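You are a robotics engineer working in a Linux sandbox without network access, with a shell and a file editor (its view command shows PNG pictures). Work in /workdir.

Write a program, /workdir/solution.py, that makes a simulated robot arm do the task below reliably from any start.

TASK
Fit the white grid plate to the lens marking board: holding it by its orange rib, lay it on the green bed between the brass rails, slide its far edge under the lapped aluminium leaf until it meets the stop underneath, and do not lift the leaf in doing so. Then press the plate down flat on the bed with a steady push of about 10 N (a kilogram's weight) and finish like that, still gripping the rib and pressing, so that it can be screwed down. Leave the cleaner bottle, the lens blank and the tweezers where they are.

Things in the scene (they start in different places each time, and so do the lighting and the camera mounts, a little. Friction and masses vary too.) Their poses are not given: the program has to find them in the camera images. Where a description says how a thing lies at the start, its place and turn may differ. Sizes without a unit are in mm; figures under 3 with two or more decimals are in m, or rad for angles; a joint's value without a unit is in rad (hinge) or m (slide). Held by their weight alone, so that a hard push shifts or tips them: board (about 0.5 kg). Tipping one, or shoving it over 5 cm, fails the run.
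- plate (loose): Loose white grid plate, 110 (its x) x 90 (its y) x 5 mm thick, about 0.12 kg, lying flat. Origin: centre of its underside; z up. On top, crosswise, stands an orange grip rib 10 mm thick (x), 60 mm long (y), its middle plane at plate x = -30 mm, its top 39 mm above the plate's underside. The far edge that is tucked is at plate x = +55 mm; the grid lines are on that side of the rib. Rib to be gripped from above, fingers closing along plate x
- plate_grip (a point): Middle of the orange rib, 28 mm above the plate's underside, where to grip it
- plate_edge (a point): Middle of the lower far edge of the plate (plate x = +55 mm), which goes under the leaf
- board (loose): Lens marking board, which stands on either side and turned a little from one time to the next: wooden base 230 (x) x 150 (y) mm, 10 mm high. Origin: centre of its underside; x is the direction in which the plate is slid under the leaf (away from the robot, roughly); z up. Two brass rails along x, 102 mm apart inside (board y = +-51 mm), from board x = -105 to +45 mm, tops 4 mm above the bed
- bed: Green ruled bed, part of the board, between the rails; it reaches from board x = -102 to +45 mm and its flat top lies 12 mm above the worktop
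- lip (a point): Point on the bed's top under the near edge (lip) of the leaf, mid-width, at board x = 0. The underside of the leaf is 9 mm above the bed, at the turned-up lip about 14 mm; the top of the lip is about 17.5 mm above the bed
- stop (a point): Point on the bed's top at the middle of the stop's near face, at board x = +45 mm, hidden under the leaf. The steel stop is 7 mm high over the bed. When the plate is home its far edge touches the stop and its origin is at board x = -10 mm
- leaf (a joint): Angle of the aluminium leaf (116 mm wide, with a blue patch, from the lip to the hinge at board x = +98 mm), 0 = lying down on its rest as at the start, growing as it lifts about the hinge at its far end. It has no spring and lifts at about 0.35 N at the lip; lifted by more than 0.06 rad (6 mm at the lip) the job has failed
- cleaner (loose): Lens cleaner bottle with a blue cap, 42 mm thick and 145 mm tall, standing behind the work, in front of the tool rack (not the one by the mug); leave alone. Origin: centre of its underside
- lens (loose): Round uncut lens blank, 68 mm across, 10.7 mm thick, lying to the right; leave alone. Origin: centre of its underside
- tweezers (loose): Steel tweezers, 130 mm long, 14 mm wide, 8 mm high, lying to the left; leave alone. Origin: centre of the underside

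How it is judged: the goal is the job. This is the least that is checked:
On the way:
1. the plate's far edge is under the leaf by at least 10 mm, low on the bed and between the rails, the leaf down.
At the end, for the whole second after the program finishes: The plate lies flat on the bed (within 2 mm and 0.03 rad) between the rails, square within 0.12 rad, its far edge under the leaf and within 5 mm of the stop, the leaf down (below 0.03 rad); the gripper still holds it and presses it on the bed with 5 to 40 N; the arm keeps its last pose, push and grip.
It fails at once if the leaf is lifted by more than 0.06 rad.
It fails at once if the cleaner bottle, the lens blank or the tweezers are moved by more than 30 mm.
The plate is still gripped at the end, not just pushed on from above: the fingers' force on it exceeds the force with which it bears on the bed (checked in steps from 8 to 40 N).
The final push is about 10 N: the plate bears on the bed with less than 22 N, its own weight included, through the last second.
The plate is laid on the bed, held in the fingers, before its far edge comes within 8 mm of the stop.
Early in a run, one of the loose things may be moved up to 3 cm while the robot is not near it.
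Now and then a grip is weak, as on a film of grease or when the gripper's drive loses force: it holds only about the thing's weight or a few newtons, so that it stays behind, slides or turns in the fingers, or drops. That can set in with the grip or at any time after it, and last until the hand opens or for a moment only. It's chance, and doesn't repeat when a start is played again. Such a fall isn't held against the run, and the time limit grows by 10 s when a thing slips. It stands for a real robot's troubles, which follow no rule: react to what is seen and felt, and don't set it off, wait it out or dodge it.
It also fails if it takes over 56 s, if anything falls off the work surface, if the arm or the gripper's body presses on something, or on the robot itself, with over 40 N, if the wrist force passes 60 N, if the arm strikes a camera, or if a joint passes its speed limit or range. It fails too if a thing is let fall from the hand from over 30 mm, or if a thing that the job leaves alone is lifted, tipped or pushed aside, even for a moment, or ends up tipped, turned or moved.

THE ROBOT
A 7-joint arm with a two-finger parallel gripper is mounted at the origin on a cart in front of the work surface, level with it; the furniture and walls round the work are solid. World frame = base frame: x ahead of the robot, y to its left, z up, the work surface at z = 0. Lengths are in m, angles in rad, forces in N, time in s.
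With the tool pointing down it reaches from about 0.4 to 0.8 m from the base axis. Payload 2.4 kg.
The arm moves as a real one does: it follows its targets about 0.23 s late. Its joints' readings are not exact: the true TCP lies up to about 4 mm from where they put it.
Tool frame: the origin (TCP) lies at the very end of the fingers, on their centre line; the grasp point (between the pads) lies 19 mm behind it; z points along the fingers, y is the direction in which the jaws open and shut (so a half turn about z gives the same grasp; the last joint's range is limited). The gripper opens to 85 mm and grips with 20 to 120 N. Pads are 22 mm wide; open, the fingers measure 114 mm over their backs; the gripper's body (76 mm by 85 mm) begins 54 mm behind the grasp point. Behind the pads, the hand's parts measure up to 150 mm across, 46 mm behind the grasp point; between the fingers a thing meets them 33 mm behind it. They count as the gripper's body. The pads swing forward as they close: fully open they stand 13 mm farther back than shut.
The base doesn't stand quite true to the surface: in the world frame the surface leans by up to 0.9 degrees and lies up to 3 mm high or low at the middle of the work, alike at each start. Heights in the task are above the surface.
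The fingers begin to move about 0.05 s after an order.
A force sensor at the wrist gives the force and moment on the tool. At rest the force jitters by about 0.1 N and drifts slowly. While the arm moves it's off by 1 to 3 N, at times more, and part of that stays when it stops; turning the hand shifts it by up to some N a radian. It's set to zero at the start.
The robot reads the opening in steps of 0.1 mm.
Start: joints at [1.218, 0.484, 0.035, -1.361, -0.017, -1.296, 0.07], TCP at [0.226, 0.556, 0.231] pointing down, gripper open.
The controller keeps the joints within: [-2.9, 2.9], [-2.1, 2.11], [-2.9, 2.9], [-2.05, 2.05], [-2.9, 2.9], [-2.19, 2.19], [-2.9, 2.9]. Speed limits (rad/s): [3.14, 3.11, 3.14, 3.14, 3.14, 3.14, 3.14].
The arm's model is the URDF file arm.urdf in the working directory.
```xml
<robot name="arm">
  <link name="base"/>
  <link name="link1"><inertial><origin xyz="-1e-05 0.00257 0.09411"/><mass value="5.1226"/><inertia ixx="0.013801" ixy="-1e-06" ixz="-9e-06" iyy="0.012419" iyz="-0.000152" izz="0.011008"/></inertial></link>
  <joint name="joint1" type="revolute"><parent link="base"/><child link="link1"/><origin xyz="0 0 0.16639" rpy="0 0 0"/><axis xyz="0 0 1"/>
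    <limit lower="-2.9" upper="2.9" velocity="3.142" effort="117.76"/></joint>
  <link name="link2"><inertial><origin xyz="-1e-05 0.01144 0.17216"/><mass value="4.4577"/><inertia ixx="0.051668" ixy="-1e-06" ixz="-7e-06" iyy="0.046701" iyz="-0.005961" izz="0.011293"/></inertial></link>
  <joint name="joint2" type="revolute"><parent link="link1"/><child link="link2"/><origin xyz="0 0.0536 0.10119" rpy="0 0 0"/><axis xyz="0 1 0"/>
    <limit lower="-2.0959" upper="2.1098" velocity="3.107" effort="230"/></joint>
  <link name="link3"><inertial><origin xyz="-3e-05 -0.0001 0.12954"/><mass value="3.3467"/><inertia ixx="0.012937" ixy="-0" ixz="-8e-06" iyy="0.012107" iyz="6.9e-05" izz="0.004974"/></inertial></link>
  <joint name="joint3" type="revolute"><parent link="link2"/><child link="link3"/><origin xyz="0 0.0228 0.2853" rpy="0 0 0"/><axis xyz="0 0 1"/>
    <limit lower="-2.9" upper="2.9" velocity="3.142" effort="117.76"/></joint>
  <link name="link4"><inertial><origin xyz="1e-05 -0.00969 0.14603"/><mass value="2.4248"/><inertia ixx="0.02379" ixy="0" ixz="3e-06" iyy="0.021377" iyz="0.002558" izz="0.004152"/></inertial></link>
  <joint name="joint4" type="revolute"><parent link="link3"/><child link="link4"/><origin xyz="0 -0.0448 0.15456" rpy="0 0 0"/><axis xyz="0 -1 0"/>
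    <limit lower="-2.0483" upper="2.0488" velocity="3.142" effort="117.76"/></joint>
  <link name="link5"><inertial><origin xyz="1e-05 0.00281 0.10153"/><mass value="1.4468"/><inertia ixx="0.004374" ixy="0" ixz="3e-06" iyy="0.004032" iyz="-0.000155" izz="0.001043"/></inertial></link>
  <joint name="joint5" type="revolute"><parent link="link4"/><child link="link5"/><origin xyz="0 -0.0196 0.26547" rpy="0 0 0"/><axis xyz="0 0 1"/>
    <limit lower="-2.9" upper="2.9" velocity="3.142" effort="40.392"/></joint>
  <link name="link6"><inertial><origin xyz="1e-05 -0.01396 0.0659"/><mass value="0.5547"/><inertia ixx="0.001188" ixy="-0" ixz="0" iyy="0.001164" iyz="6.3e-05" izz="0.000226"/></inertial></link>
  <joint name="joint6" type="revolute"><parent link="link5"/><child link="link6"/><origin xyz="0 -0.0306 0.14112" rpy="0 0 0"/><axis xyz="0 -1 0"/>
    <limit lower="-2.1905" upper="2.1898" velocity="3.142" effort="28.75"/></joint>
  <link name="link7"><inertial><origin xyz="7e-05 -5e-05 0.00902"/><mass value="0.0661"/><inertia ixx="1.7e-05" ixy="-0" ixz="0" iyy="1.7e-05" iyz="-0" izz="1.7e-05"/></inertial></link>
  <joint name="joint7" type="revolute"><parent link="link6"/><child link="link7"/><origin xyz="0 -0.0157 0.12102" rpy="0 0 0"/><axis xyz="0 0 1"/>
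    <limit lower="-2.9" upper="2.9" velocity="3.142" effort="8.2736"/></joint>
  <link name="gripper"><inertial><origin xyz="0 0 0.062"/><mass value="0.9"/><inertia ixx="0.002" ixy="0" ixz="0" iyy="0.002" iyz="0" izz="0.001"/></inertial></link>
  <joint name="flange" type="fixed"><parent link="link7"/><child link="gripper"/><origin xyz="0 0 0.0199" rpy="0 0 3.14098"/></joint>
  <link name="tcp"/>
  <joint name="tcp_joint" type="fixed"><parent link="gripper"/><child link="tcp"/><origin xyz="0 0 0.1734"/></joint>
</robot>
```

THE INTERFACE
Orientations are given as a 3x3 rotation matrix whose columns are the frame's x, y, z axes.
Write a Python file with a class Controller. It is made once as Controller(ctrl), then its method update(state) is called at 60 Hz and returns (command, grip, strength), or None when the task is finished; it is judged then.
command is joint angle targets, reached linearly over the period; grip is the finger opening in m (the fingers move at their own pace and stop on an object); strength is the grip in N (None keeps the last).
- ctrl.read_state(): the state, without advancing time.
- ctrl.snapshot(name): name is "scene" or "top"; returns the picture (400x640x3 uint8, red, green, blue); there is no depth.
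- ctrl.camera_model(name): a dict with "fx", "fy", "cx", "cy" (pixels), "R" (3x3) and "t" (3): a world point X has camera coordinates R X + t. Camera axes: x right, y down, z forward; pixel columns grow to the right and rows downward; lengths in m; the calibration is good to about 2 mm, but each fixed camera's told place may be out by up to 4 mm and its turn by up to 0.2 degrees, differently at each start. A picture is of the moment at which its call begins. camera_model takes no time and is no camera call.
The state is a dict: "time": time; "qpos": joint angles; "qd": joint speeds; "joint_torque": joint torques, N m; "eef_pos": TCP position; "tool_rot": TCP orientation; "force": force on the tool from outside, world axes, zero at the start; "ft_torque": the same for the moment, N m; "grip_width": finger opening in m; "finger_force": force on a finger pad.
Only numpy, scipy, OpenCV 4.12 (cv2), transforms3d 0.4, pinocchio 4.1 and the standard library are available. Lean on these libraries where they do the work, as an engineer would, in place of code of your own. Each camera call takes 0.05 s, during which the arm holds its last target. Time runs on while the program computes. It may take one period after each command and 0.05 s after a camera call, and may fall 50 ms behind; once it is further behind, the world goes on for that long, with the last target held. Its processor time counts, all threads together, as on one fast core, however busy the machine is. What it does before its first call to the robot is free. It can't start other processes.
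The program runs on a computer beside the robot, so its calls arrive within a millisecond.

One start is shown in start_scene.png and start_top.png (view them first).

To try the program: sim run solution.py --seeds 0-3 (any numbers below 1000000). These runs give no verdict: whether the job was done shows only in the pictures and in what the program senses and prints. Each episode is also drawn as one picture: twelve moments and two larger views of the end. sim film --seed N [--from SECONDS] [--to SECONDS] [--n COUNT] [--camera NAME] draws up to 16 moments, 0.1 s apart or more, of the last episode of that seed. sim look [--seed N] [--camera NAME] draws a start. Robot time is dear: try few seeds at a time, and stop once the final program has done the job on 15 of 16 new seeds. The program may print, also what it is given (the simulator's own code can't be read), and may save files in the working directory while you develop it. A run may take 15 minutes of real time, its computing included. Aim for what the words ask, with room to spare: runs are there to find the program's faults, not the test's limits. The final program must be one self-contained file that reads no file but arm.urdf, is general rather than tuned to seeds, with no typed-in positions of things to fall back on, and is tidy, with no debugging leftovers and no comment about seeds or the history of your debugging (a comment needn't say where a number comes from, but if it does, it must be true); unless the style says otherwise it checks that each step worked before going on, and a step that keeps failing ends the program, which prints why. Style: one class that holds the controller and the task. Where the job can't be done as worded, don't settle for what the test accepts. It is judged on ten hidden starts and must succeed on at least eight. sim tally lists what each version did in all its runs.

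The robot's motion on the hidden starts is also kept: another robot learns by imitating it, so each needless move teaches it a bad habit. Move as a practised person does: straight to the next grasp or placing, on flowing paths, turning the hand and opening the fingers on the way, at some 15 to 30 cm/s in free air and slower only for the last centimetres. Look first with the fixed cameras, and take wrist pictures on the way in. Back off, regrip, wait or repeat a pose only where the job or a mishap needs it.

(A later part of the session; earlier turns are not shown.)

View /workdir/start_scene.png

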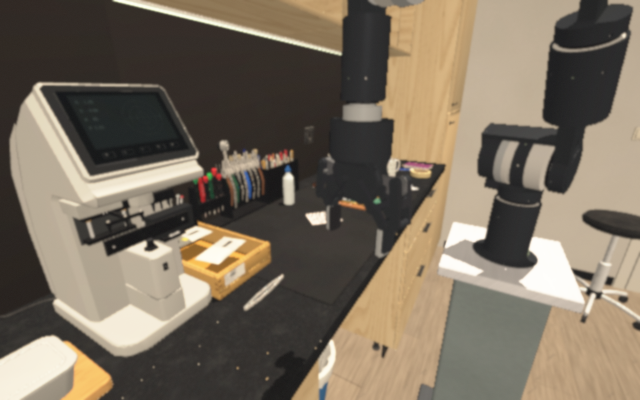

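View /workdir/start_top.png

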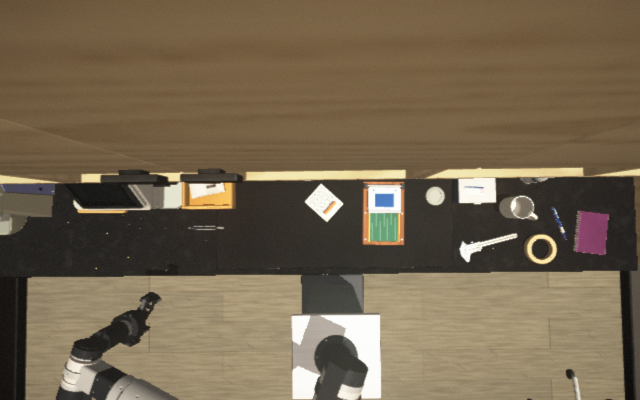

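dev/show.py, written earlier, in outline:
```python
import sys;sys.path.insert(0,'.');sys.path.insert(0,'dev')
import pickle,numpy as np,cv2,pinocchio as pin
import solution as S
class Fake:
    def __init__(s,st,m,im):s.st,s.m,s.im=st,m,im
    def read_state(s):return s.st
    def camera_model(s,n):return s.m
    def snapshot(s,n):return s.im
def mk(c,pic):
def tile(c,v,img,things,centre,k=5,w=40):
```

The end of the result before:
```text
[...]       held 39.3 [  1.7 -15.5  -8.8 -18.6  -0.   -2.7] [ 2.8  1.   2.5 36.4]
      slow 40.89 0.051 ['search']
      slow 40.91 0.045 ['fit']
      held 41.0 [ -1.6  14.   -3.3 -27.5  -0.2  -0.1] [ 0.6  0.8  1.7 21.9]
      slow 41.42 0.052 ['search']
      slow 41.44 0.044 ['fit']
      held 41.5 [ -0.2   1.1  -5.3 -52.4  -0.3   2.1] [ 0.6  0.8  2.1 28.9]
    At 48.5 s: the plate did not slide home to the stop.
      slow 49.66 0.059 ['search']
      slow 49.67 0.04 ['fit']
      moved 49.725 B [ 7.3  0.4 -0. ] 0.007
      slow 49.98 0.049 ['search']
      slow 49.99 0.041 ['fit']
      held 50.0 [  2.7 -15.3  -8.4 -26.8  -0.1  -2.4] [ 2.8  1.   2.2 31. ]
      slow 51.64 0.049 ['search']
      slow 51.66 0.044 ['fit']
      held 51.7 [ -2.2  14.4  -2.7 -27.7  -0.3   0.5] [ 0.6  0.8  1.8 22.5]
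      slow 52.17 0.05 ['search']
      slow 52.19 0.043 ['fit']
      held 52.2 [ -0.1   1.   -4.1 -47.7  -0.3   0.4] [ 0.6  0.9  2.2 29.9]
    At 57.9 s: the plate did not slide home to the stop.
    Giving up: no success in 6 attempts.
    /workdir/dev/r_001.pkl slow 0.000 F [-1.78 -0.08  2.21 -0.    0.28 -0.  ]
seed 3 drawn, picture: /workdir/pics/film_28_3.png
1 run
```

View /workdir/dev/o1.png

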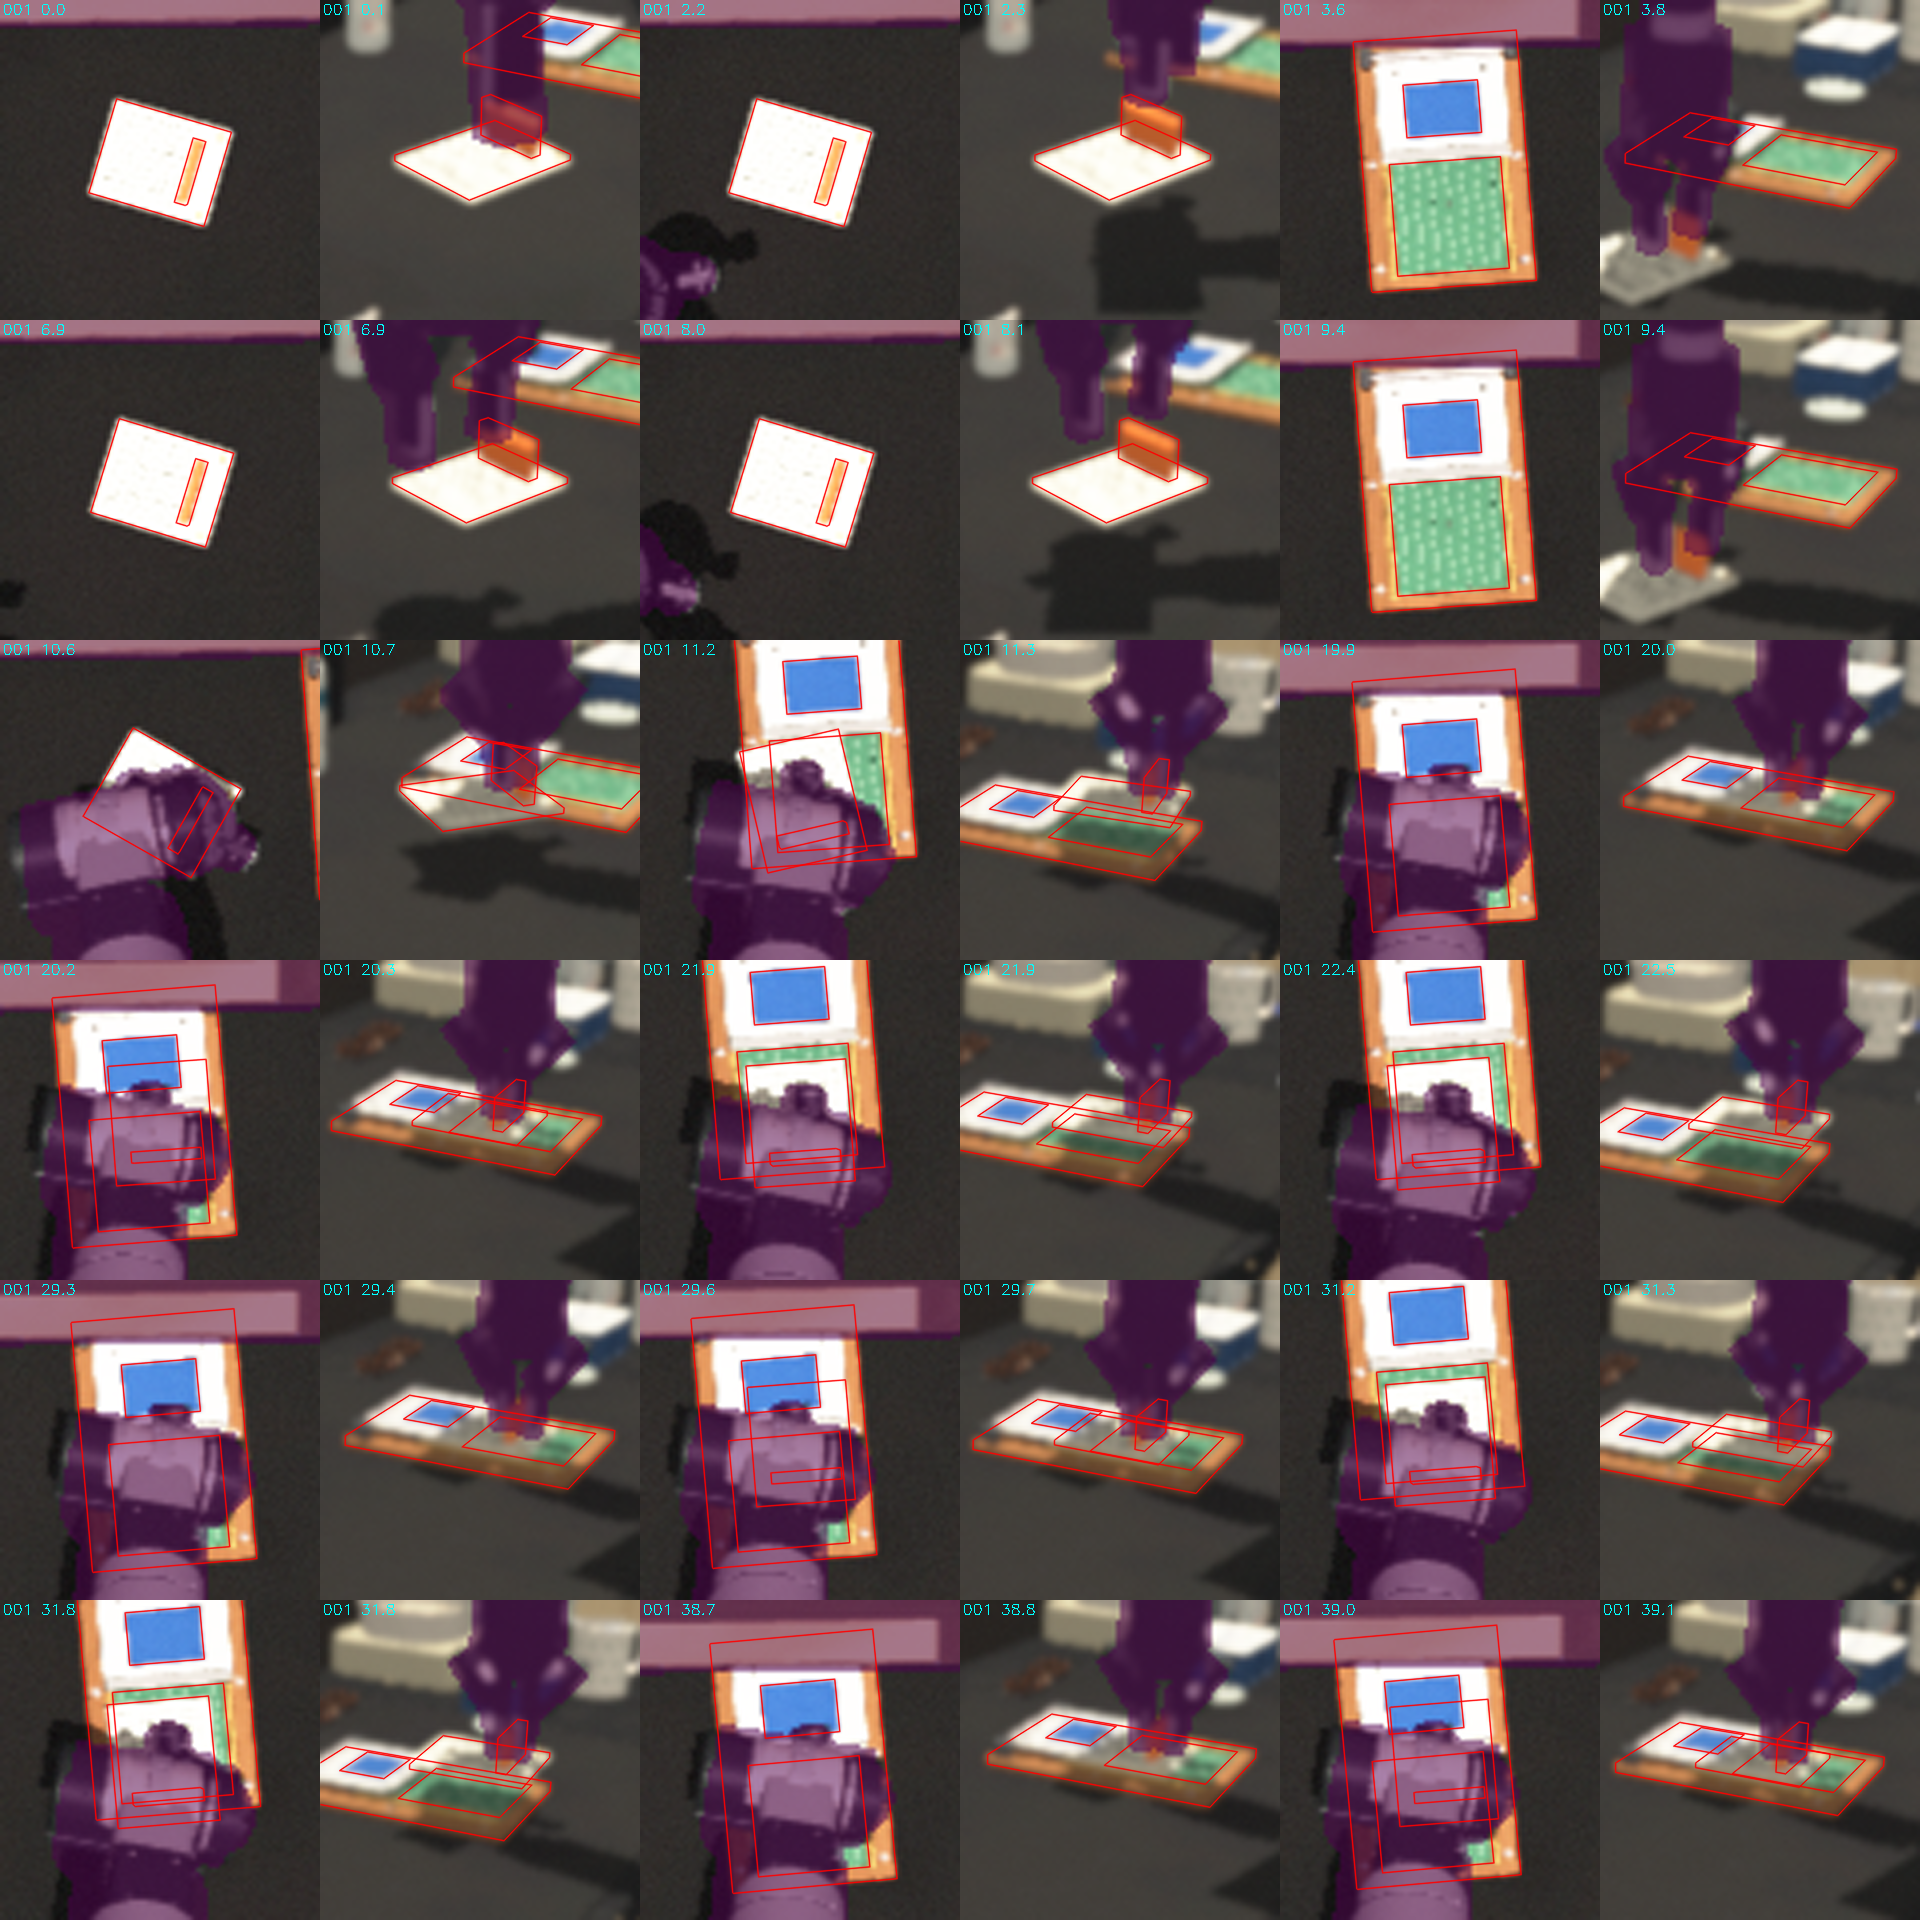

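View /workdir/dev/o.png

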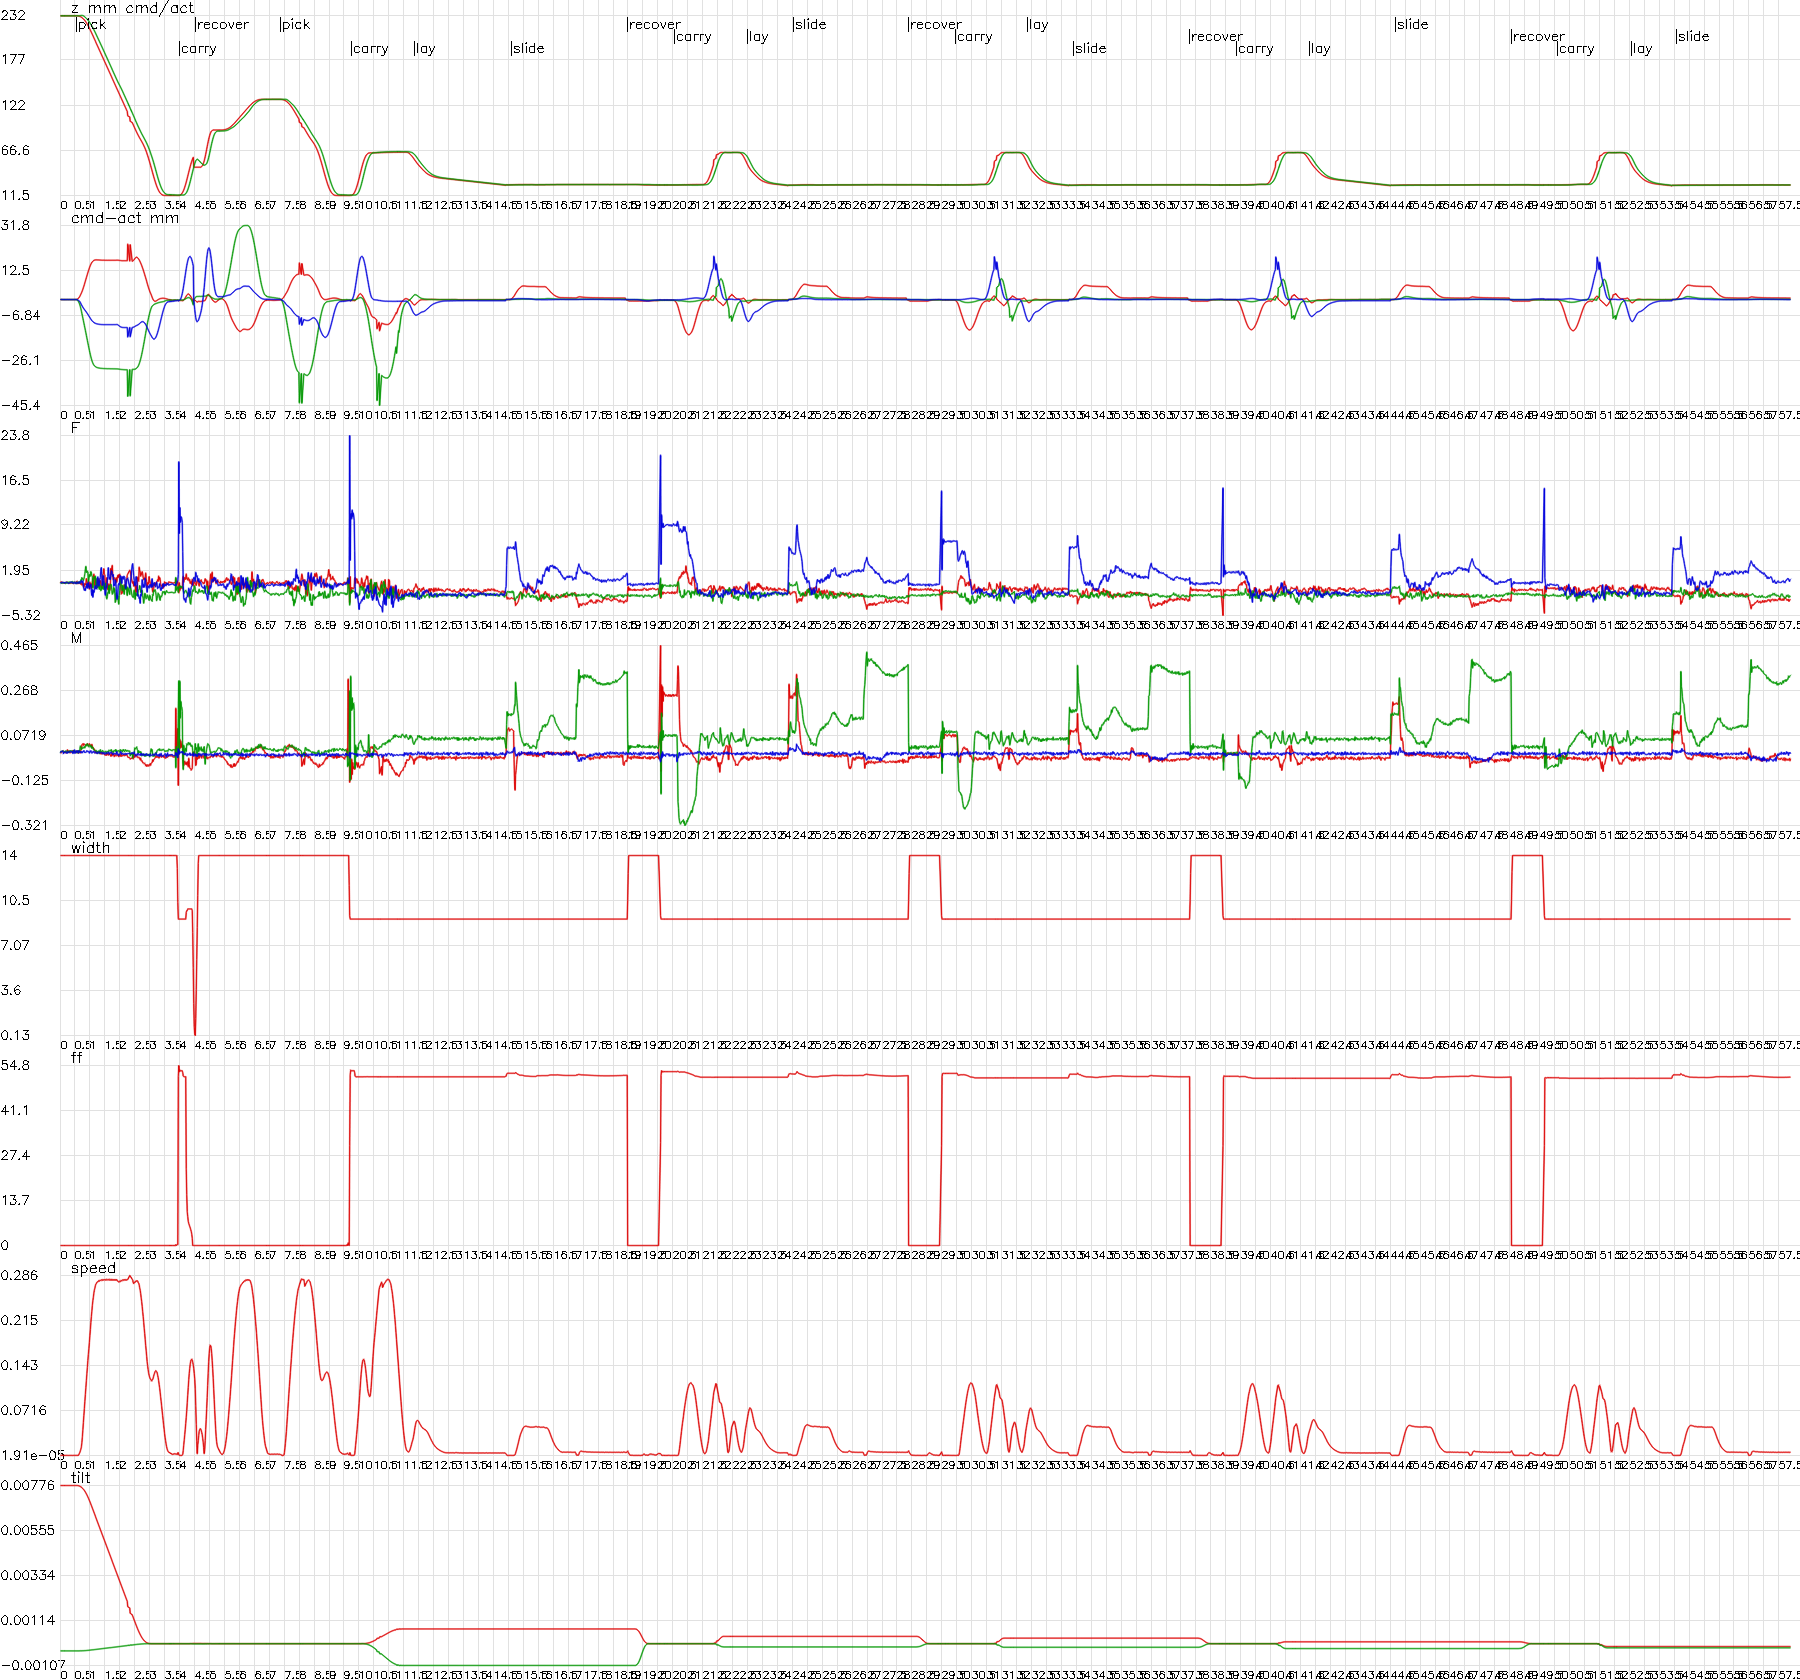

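```bash
cd /workdir; python dev/plot.py dev/r_001.pkl 23 28; cat > dev/prof.py <<'E'
import sys;sys.path.insert(0,'dev');from show import *;import time,cProfile,pstats
log,pics,notes=pickle.load(open('dev/r_001.pkl','rb'));c=S.Controller(Fake(pics[0][1],0,0))
V=[mk(c,p) for p in pics[:2]];c.board=pin.SE3(notes[0]['pose'])
def run(g):
    T=[]
    try:
        while 1:t=time.process_time();next(g);T.append(round(time.process_time()-t,3))
    except StopIteration as e:print(T);return e.value
def f():
  for i in range(3):V=[mk(c,p) for p in pics[:2]];run(c.track_board(V));run(c.find_plate(V))
cProfile.run('f()','/tmp/p');pstats.Stats('/tmp/p').sort_stats('tottime').print_stats(8)
E
python dev/prof.py
```

View /workdir/dev/o.png

```text
[0.002, 0.053, 0.046, 0.005, 0.005]
[0.006, 0.009, 0.009, 0.009, 0.008, 0.009, 0.009, 0.009, 0.008, 0.009, 0.004, 0.003, 0.004]
[0.003, 0.052, 0.045, 0.005, 0.005]
[0.006, 0.009, 0.009, 0.009, 0.008, 0.009, 0.009, 0.009, 0.009, 0.009, 0.004, 0.004, 0.004]
[0.003, 0.052, 0.045, 0.005, 0.007]
[0.007, 0.01, 0.009, 0.009, 0.009, 0.01, 0.009, 0.01, 0.009, 0.009, 0.004, 0.004, 0.003]
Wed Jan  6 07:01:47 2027    /tmp/p

         55888 function calls in 0.678 seconds

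   Ordered by: internal time
   List reduced from 160 to 8 due to restriction <8>

   ncalls  tottime  percall  cumtime  percall filename:lineno(function)
      279    0.324    0.001    0.324    0.001 {matchTemplate}
       42    0.045    0.001    0.543    0.013 /workdir/solution.py:608(search)
     2256    0.043    0.000    0.044    0.000 /workdir/solution.py:353(placed)
     1641    0.037    0.000    0.037    0.000 {method 'reduce' of 'numpy.ufunc' objects}
      138    0.023    0.000    0.087    0.001 /workdir/solution.py:588(agreement)
       36    0.023    0.001    0.058    0.002 /workdir/solution.py:648(edges)
     1221    0.021    0.000    0.033    0.000 /workdir/solution.py:527(project)
        6    0.018    0.003    0.043    0.007 /workdir/solution.py:537(take_view)
```

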